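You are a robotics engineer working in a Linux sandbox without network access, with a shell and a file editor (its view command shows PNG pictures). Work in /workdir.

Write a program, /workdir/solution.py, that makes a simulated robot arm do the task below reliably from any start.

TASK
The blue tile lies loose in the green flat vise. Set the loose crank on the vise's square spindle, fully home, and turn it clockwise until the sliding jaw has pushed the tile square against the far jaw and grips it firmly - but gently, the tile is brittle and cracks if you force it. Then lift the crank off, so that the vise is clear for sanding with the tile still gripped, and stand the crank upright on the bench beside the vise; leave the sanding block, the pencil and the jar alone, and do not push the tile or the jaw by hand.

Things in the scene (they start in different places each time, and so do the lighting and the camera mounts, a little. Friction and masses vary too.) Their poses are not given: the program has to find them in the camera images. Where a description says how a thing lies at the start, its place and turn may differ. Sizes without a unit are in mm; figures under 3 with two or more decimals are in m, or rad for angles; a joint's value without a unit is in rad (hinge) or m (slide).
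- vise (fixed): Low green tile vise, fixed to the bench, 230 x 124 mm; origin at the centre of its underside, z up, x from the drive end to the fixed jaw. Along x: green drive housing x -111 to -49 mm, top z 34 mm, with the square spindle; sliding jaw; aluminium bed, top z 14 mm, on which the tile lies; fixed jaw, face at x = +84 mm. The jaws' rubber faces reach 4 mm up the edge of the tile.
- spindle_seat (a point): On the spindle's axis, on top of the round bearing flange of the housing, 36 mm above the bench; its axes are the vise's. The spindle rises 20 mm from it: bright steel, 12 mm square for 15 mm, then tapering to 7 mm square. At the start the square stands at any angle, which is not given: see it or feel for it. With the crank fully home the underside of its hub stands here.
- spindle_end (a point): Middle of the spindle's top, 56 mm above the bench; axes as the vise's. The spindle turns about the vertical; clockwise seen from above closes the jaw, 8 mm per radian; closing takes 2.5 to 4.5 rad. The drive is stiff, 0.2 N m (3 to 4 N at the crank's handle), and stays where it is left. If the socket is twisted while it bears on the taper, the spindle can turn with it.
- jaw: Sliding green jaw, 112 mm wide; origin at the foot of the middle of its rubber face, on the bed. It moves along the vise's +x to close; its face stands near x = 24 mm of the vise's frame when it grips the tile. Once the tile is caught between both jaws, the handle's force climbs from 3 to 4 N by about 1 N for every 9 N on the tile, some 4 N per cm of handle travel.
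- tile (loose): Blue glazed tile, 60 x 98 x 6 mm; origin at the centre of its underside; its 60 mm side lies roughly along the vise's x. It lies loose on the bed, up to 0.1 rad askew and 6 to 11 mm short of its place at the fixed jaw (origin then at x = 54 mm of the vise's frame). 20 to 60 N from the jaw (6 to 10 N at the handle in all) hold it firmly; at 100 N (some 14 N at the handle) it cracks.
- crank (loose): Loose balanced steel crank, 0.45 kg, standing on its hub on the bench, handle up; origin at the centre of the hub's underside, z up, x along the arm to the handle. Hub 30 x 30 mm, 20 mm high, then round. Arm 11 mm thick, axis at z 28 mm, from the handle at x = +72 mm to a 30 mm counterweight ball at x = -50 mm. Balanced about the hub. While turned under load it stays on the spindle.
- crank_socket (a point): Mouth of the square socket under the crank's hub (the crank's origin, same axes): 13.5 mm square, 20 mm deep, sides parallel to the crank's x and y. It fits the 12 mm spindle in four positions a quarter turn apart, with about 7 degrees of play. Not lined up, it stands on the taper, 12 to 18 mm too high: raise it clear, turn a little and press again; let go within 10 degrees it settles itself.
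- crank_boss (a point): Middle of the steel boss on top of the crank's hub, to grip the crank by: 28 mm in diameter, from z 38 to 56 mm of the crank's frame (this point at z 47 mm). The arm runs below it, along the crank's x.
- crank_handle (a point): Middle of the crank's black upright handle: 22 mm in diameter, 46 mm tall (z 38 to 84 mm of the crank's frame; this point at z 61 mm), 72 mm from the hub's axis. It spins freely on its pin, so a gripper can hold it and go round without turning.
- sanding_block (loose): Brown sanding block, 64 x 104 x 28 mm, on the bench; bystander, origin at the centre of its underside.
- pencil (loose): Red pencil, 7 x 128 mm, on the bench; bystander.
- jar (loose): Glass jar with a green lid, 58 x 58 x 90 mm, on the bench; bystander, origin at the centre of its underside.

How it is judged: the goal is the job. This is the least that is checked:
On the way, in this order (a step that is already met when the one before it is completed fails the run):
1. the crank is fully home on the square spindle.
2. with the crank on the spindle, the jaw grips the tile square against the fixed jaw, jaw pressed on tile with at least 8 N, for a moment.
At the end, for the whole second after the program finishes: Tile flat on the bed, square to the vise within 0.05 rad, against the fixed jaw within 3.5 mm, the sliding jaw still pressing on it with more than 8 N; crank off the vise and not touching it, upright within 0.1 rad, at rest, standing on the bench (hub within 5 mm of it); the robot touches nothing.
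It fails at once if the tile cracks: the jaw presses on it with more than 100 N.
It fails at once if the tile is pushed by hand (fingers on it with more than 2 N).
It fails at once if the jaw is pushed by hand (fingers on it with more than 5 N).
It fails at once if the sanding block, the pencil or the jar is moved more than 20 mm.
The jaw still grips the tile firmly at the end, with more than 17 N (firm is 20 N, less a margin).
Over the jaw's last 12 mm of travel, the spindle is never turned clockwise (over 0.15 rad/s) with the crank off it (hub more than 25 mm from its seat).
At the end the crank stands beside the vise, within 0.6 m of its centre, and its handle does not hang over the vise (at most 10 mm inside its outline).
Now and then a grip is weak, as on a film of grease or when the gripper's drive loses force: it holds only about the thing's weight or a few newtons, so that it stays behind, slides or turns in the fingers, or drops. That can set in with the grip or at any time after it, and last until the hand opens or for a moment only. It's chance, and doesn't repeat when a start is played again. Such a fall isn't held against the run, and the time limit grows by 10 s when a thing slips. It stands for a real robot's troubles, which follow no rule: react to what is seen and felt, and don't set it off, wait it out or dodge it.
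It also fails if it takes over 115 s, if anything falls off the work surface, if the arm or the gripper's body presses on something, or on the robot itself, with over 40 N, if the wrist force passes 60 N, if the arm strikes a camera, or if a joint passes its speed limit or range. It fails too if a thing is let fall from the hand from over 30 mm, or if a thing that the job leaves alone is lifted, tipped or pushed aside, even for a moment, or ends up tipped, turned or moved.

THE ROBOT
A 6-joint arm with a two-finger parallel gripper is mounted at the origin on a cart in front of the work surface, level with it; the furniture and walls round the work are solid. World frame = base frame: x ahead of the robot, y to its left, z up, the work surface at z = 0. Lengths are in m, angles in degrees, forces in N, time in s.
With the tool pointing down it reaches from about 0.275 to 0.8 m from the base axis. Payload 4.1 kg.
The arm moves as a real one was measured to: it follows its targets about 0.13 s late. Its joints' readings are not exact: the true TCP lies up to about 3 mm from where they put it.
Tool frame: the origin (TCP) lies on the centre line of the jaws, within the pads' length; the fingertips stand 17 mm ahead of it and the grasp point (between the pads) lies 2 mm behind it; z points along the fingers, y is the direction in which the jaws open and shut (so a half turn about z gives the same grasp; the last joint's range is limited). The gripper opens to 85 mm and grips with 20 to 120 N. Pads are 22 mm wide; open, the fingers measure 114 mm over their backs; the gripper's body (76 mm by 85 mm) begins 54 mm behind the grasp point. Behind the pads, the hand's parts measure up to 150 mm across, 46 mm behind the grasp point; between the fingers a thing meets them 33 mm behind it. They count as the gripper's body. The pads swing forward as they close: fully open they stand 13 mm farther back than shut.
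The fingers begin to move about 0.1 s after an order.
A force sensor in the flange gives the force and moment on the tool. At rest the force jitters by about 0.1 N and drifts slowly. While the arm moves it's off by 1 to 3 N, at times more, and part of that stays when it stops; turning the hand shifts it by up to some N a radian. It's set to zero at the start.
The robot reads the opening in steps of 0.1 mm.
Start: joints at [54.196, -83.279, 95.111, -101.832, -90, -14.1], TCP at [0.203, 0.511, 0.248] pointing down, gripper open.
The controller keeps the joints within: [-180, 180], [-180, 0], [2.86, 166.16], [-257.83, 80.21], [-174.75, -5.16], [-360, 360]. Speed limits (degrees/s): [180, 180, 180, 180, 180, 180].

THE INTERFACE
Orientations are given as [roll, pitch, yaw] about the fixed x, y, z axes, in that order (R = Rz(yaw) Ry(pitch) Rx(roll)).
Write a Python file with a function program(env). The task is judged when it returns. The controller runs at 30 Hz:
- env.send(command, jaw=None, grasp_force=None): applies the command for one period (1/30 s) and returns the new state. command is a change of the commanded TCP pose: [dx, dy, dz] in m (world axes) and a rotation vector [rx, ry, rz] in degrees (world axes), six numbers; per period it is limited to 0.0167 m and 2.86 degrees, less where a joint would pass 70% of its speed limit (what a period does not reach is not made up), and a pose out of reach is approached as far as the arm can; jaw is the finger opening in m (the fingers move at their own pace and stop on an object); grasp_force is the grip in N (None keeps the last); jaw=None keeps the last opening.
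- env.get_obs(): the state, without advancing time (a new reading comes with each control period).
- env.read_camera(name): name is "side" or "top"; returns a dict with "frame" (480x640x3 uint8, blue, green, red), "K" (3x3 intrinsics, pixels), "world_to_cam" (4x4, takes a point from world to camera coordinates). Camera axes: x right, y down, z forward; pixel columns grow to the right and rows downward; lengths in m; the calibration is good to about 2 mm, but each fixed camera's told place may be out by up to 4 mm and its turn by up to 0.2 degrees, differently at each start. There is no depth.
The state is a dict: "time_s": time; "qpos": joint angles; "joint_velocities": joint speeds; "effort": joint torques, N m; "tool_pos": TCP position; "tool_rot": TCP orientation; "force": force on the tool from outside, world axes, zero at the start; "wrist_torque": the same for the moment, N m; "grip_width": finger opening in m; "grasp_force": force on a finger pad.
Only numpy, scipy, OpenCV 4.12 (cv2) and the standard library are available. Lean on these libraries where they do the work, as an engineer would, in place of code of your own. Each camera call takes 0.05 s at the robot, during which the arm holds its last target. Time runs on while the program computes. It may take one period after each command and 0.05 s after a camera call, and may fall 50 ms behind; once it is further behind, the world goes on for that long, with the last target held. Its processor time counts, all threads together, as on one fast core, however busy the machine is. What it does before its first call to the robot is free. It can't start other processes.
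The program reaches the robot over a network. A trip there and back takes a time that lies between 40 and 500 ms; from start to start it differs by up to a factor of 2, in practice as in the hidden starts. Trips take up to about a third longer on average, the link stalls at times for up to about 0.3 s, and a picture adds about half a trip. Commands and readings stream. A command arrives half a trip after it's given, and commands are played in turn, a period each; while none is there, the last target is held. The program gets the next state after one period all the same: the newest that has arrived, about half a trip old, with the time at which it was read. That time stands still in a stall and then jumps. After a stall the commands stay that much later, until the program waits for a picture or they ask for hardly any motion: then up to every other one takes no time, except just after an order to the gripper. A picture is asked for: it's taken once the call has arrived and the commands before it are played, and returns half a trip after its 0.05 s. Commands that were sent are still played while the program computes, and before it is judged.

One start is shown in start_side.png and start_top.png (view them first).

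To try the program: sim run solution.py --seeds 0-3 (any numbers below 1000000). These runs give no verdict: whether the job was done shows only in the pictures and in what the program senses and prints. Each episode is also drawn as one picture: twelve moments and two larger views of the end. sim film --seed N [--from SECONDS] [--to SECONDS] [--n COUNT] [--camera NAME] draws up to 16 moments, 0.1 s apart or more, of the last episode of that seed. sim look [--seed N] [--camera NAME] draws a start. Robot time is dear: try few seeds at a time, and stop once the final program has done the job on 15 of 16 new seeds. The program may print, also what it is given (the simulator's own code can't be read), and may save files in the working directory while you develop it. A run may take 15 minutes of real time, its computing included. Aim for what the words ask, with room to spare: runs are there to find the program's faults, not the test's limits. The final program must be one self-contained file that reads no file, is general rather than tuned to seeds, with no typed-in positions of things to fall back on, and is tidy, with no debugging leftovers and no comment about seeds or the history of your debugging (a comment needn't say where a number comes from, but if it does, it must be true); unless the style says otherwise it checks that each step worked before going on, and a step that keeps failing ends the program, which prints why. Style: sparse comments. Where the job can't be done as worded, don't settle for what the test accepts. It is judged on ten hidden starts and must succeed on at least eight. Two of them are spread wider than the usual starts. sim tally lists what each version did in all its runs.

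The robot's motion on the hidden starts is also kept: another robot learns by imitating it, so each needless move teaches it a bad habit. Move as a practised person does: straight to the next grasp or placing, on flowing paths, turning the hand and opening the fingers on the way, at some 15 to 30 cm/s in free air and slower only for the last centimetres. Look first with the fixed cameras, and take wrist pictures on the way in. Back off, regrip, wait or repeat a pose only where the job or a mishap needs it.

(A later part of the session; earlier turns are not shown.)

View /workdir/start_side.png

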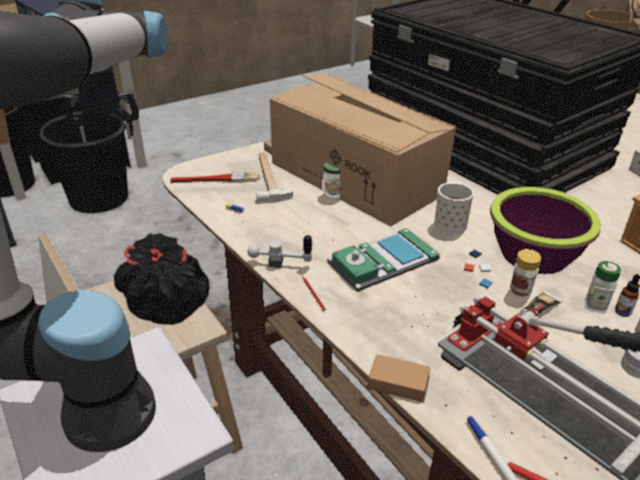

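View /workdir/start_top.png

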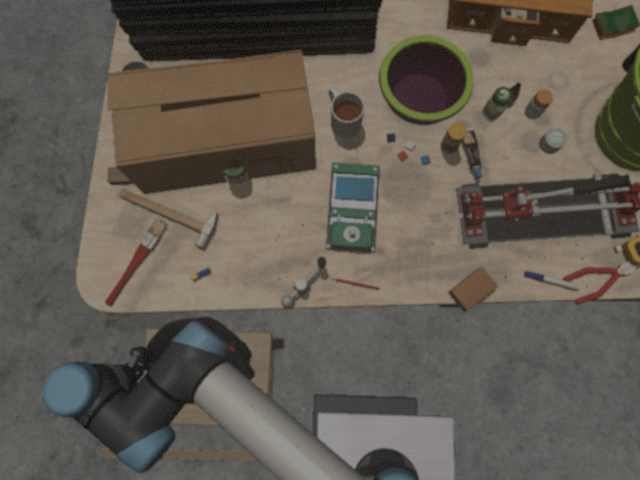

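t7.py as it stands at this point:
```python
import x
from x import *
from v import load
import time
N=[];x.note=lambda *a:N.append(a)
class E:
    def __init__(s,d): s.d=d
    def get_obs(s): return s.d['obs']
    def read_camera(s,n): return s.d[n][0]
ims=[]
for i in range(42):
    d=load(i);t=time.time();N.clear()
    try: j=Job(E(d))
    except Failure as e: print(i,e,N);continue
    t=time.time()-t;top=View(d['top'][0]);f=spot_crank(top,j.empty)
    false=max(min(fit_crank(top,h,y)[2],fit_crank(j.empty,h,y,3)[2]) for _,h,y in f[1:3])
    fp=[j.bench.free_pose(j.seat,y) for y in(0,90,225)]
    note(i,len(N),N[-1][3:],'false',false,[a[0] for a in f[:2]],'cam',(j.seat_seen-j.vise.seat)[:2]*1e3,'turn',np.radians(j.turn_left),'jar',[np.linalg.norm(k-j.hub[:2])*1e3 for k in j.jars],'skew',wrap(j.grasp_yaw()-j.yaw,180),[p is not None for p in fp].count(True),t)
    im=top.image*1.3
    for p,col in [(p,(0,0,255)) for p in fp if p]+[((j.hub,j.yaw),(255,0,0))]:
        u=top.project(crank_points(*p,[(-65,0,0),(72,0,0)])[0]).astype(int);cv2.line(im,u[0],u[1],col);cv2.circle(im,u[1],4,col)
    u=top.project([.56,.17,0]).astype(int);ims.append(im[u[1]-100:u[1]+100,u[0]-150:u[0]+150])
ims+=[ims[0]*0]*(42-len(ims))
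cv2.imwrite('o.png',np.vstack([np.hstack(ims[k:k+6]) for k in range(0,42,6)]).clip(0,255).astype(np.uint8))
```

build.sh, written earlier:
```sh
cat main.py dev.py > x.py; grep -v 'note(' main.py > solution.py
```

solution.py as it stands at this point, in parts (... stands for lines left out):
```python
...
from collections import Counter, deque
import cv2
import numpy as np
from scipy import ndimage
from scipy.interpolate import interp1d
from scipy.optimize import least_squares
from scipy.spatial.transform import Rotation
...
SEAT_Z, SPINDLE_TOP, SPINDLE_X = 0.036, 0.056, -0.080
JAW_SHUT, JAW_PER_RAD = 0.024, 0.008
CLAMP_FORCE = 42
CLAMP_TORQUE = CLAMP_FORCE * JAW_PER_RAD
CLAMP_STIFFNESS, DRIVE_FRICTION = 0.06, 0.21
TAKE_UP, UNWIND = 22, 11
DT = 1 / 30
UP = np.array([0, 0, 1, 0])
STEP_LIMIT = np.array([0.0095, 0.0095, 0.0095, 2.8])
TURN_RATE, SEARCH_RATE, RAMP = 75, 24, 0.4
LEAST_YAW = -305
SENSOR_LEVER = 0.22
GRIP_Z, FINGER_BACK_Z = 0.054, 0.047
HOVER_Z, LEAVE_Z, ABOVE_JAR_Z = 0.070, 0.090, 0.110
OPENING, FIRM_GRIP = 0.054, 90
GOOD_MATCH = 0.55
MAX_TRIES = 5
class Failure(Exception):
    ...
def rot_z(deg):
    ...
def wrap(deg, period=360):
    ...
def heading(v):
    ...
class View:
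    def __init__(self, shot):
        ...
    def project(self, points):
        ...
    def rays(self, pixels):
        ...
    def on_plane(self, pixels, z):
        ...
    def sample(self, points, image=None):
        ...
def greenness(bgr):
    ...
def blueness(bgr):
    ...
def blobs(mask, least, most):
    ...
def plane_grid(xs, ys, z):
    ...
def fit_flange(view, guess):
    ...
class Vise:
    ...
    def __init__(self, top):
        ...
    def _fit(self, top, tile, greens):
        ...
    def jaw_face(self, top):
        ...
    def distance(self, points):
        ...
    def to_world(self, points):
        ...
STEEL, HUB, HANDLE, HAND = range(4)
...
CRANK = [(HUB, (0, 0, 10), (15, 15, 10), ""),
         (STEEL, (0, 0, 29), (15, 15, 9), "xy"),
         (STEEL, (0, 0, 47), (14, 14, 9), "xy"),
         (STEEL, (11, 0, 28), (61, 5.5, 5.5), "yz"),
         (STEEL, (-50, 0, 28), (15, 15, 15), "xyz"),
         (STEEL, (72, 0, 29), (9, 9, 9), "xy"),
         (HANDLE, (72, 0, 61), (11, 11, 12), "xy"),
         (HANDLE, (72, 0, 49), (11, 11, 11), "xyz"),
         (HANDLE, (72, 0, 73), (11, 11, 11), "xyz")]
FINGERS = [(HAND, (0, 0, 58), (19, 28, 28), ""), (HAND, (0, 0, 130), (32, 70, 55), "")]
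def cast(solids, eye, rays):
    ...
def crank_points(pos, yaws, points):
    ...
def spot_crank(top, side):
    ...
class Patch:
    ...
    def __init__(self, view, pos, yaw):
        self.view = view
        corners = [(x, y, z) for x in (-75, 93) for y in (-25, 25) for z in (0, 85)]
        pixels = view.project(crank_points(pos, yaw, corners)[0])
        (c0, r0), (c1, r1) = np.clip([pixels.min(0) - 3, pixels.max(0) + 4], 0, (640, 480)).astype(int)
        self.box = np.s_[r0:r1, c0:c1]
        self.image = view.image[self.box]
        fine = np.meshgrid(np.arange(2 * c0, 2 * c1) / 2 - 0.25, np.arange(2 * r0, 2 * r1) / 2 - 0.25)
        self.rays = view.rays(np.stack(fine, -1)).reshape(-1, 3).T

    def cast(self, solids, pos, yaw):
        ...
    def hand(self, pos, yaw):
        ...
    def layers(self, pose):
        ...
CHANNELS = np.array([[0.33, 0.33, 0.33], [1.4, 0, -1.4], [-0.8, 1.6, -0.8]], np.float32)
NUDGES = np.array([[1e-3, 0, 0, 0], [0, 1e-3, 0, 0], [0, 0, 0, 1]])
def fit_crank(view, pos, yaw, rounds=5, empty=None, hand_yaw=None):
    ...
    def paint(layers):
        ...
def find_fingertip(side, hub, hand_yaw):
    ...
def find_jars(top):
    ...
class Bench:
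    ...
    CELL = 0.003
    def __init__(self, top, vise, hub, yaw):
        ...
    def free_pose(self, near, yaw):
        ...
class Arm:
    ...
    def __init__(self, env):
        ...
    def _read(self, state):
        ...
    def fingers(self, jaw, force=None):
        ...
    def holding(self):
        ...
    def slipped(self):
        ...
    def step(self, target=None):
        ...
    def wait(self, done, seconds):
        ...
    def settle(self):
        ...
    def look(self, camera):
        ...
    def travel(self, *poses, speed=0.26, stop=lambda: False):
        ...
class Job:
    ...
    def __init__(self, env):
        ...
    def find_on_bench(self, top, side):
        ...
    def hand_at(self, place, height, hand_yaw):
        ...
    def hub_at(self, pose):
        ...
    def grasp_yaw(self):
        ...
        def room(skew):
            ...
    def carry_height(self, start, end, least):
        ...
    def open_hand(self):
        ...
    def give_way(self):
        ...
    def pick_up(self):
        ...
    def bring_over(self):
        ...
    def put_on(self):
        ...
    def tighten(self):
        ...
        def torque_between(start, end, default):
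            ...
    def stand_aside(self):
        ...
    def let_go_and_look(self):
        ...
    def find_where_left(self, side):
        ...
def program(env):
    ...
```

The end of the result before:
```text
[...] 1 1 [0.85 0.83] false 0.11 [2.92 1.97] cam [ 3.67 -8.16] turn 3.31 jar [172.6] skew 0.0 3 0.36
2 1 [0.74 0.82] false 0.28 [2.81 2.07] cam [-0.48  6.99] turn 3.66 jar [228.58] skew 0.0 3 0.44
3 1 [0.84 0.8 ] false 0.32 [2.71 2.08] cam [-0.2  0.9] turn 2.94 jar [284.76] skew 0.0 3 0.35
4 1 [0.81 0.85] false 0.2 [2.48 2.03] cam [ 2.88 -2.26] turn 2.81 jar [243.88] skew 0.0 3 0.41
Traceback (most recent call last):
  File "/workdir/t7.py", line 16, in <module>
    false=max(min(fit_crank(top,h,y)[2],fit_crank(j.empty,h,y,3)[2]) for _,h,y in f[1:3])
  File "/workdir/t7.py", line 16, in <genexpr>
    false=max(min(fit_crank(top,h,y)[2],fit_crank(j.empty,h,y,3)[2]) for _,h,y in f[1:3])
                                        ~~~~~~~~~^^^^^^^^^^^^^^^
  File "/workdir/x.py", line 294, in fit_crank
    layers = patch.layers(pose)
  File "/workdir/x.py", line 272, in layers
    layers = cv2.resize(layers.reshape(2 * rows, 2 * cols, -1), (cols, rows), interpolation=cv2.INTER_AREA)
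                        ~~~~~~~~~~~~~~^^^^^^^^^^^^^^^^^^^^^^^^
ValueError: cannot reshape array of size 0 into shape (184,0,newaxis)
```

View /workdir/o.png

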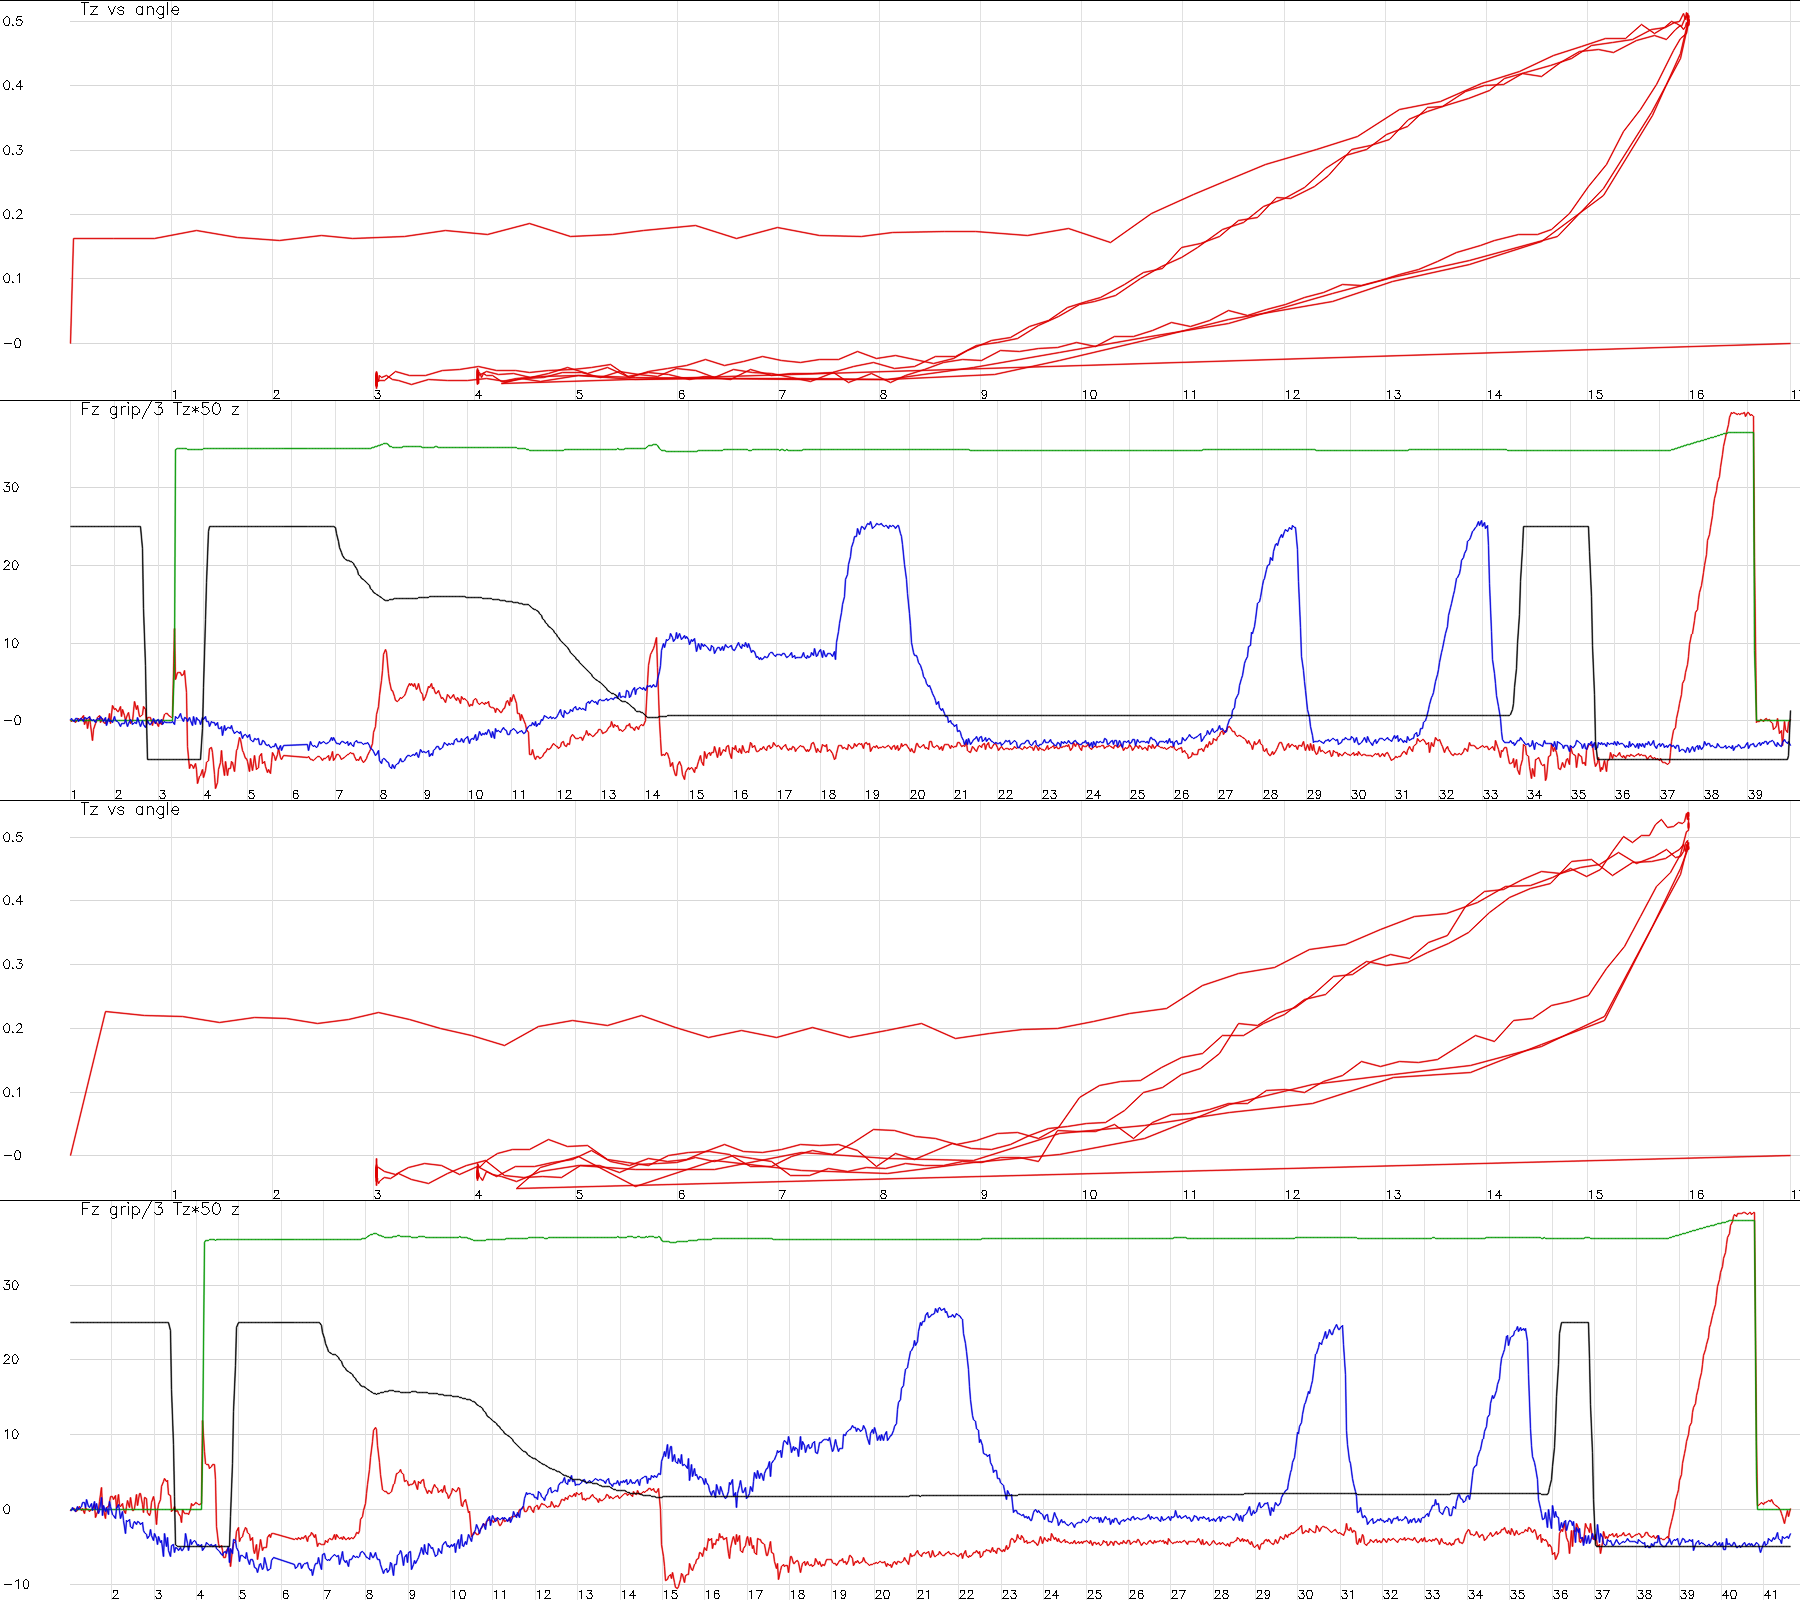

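```bash
cd /workdir; python3 - <<'E'
s=open('main.py').read()
s=s.replace('''        (c0, r0), (c1, r1) = np.clip([pixels.min(0) - 3, pixels.max(0) + 4], 0, (640, 480)).astype(int)
''','''        size = np.array(view.image.shape[1::-1])
        c0, r0 = np.clip(pixels.min(0) - 3, 0, size - 8).astype(int)
        c1, r1 = np.clip(pixels.max(0) + 4, 8, size).astype(int)
''')
open('main.py','w').write(s)
E
sh build.sh; OMP_NUM_THREADS=1 python3 t7.py
```

View /workdir/o.png

```text
0 1 [0.81 0.83] false 0.26 [3.32 2.23] cam [-6.01  0.2 ] turn 3.81 jar [79.12] skew -30.0 3 0.36
1 1 [0.85 0.83] false 0.11 [2.92 1.97] cam [ 3.67 -8.16] turn 3.31 jar [172.6] skew 0.0 3 0.36
2 1 [0.74 0.82] false 0.28 [2.81 2.07] cam [-0.48  6.99] turn 3.66 jar [228.58] skew 0.0 3 0.45
3 1 [0.84 0.8 ] false 0.32 [2.71 2.08] cam [-0.2  0.9] turn 2.94 jar [284.76] skew 0.0 3 0.37
4 1 [0.81 0.85] false 0.2 [2.48 2.03] cam [ 2.88 -2.26] turn 2.81 jar [243.88] skew 0.0 3 0.45
5 1 [0.84 0.81] false 0.2 [2.69 1.61] cam [1.83 3.98] turn 4.03 jar [158.57] skew 0.0 3 0.39
6 1 [0.83 0.87] false -0.57 [2.37 1.95] cam [3.39 4.88] turn 3.09 jar [228.94] skew 0.0 3 0.41
7 1 [0.84 0.87] false 0.26 [2.92 2.06] cam [-3.89  2.1 ] turn 2.84 jar [149.18] skew 0.0 3 0.38
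8 1 [0.8  0.85] false -0.08 [2.61 1.26] cam [ 1.48 -5.05] turn 3.94 jar [189.39] skew 0.0 3 0.4
9 1 [0.8  0.87] false 0.28 [2.35 1.63] cam [-9.49  1.91] turn 4.09 jar [297.33] skew 0.0 3 0.44
10 1 [0.88 0.85] false 0.13 [2.46 1.46] cam [-0.9   4.47] turn 3.53 jar [98.72] skew -20.0 3 0.38
11 1 [0.8  0.86] false 0.59 [2.5  1.86] cam [8.6  7.18] turn 2.72 jar [278.62] skew 0.0 3 0.36
12 1 [0.83 0.8 ] false -0.16 [3.15 1.69] cam [-4.26  0.39] turn 2.75 jar [107.27] skew 0.0 3 0.44
13 1 [0.84 0.83] false 0.22 [2.74 1.92] cam [-4.08  0.45] turn 2.72 jar [179.86] skew 0.0 3 0.31
14 1 [0.89 0.83] false 0.54 [3.1  2.03] cam [-1.46 -6.51] turn 3.34 jar [148.96] skew 0.0 3 0.39
15 no crank is to be seen standing on the bench [('bench', array([ 565.1415, -662.5021,    0.    ]), np.float64(97.44002323435431), np.float64(0.19539641958935405), np.float64(1.0)), ('bench', array([ 691.7228, -230.3236,    0.    ]), np.float64(17.535475825364752), np.float64(0.3604875461142495), np.float64(-0.044997286771550904)), ('bench', array([ 613.0133, -547.8212,    0.    ]), np.float64(348.8207440091006), np.float64(-0.05790516635744836), np.float64(-0.9471570856977585))]
16 1 [0.82 0.81] false -0.05 [2.85 2.2 ] cam [2.57 1.56] turn 4.03 jar [] skew 0.0 3 0.43
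17 1 [0.83 0.82] false 0.58 [2.62 1.25] cam [-0.02 -4.89] turn 3.25 jar [176.19] skew 0.0 3 0.35
18 1 [0.83 0.82] false 0.21 [3.35 1.64] cam [-0.15  1.63] turn 3.41 jar [222.37] skew 0.0 3 0.4
19 1 [0.86 0.82] false -0.16 [2.86 1.6 ] cam [-0.81 -3.64] turn 3.62 jar [167.69] skew 0.0 3 0.36
20 1 [0.68 0.86] false -0.99 [2.98 1.82] cam [0.03 0.6 ] turn 3.06 jar [259.77] skew 0.0 3 0.29
21 1 [0.84 0.81] false 0.2 [2.94 1.94] cam [-12.13  -8.73] turn 2.66 jar [] skew 0.0 3 0.36
22 3 [0.81 1.  ] false 0.81 [1.67 1.5 ] cam [-0.59  2.48] turn 4.0 jar [1014.44] skew 0.0 0 0.73
23 1 [0.83 0.85] false 0.01 [2.97 1.46] cam [-2.91  3.15] turn 3.0 jar [175.34] skew 0.0 0 0.36
24 1 [0.76 0.8 ] false -0.11 [2.53 1.78] cam [  0.75 -11.98] turn 2.94 jar [172.43] skew 0.0 3 0.43
25 no crank is to be seen standing on the bench [('bench', array([253.3998, 388.5411,   0.    ]), np.float64(253.3379692784532), np.float64(0.5624490070170145), np.float64(0.15963163951706372)), ('bench', array([ 606.3757, -554.6965,    0.    ]), np.float64(225.36944334376244), np.float64(0.20350865102444737), np.float64(-0.1113527783887216))]
26 1 [0.82 0.81] false 0.79 [2.72 2.04] cam [ 0.76 -3.93] turn 3.22 jar [1044.91  253.72] skew 0.0 3 0.34
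27 1 [0.81 0.81] false 0.14 [2.72 1.9 ] cam [-3.2   1.58] turn 3.69 jar [246.8] skew 0.0 3 0.35
28 1 [0.82 0.81] false -0.1 [3.   1.78] cam [-3.07 -4.13] turn 3.34 jar [247.39] skew 0.0 3 0.42
29 1 [0.84 0.85] false 0.18 [3.12 1.75] cam [ 2.09 -0.61] turn 4.12 jar [154.48] skew 0.0 3 0.4
30 1 [0.8  0.83] false 0.76 [2.77 2.24] cam [5.01 3.54] turn 3.5 jar [] skew 0.0 3 0.34
31 1 [0.75 0.81] false 0.24 [3.13 1.66] cam [-11.42  -5.75] turn 2.66 jar [193.22] skew 0.0 3 0.44
32 1 [0.78 0.83] false 0.25 [2.29 2.11] cam [-0.19 -3.26] turn 2.81 jar [278.89] skew 0.0 3 0.45
33 1 [0.81 0.85] false 0.35 [2.44 2.07] cam [-3.8 -2.7] turn 3.78 jar [217.43] skew 0.0 3 0.35
Traceback (most recent call last):
  File "/workdir/t7.py", line 16, in <module>
    false=max(min(fit_crank(top,h,y)[2],fit_crank(j.empty,h,y,3)[2]) for _,h,y in f[1:3])
ValueError: max() iterable argument is empty
```

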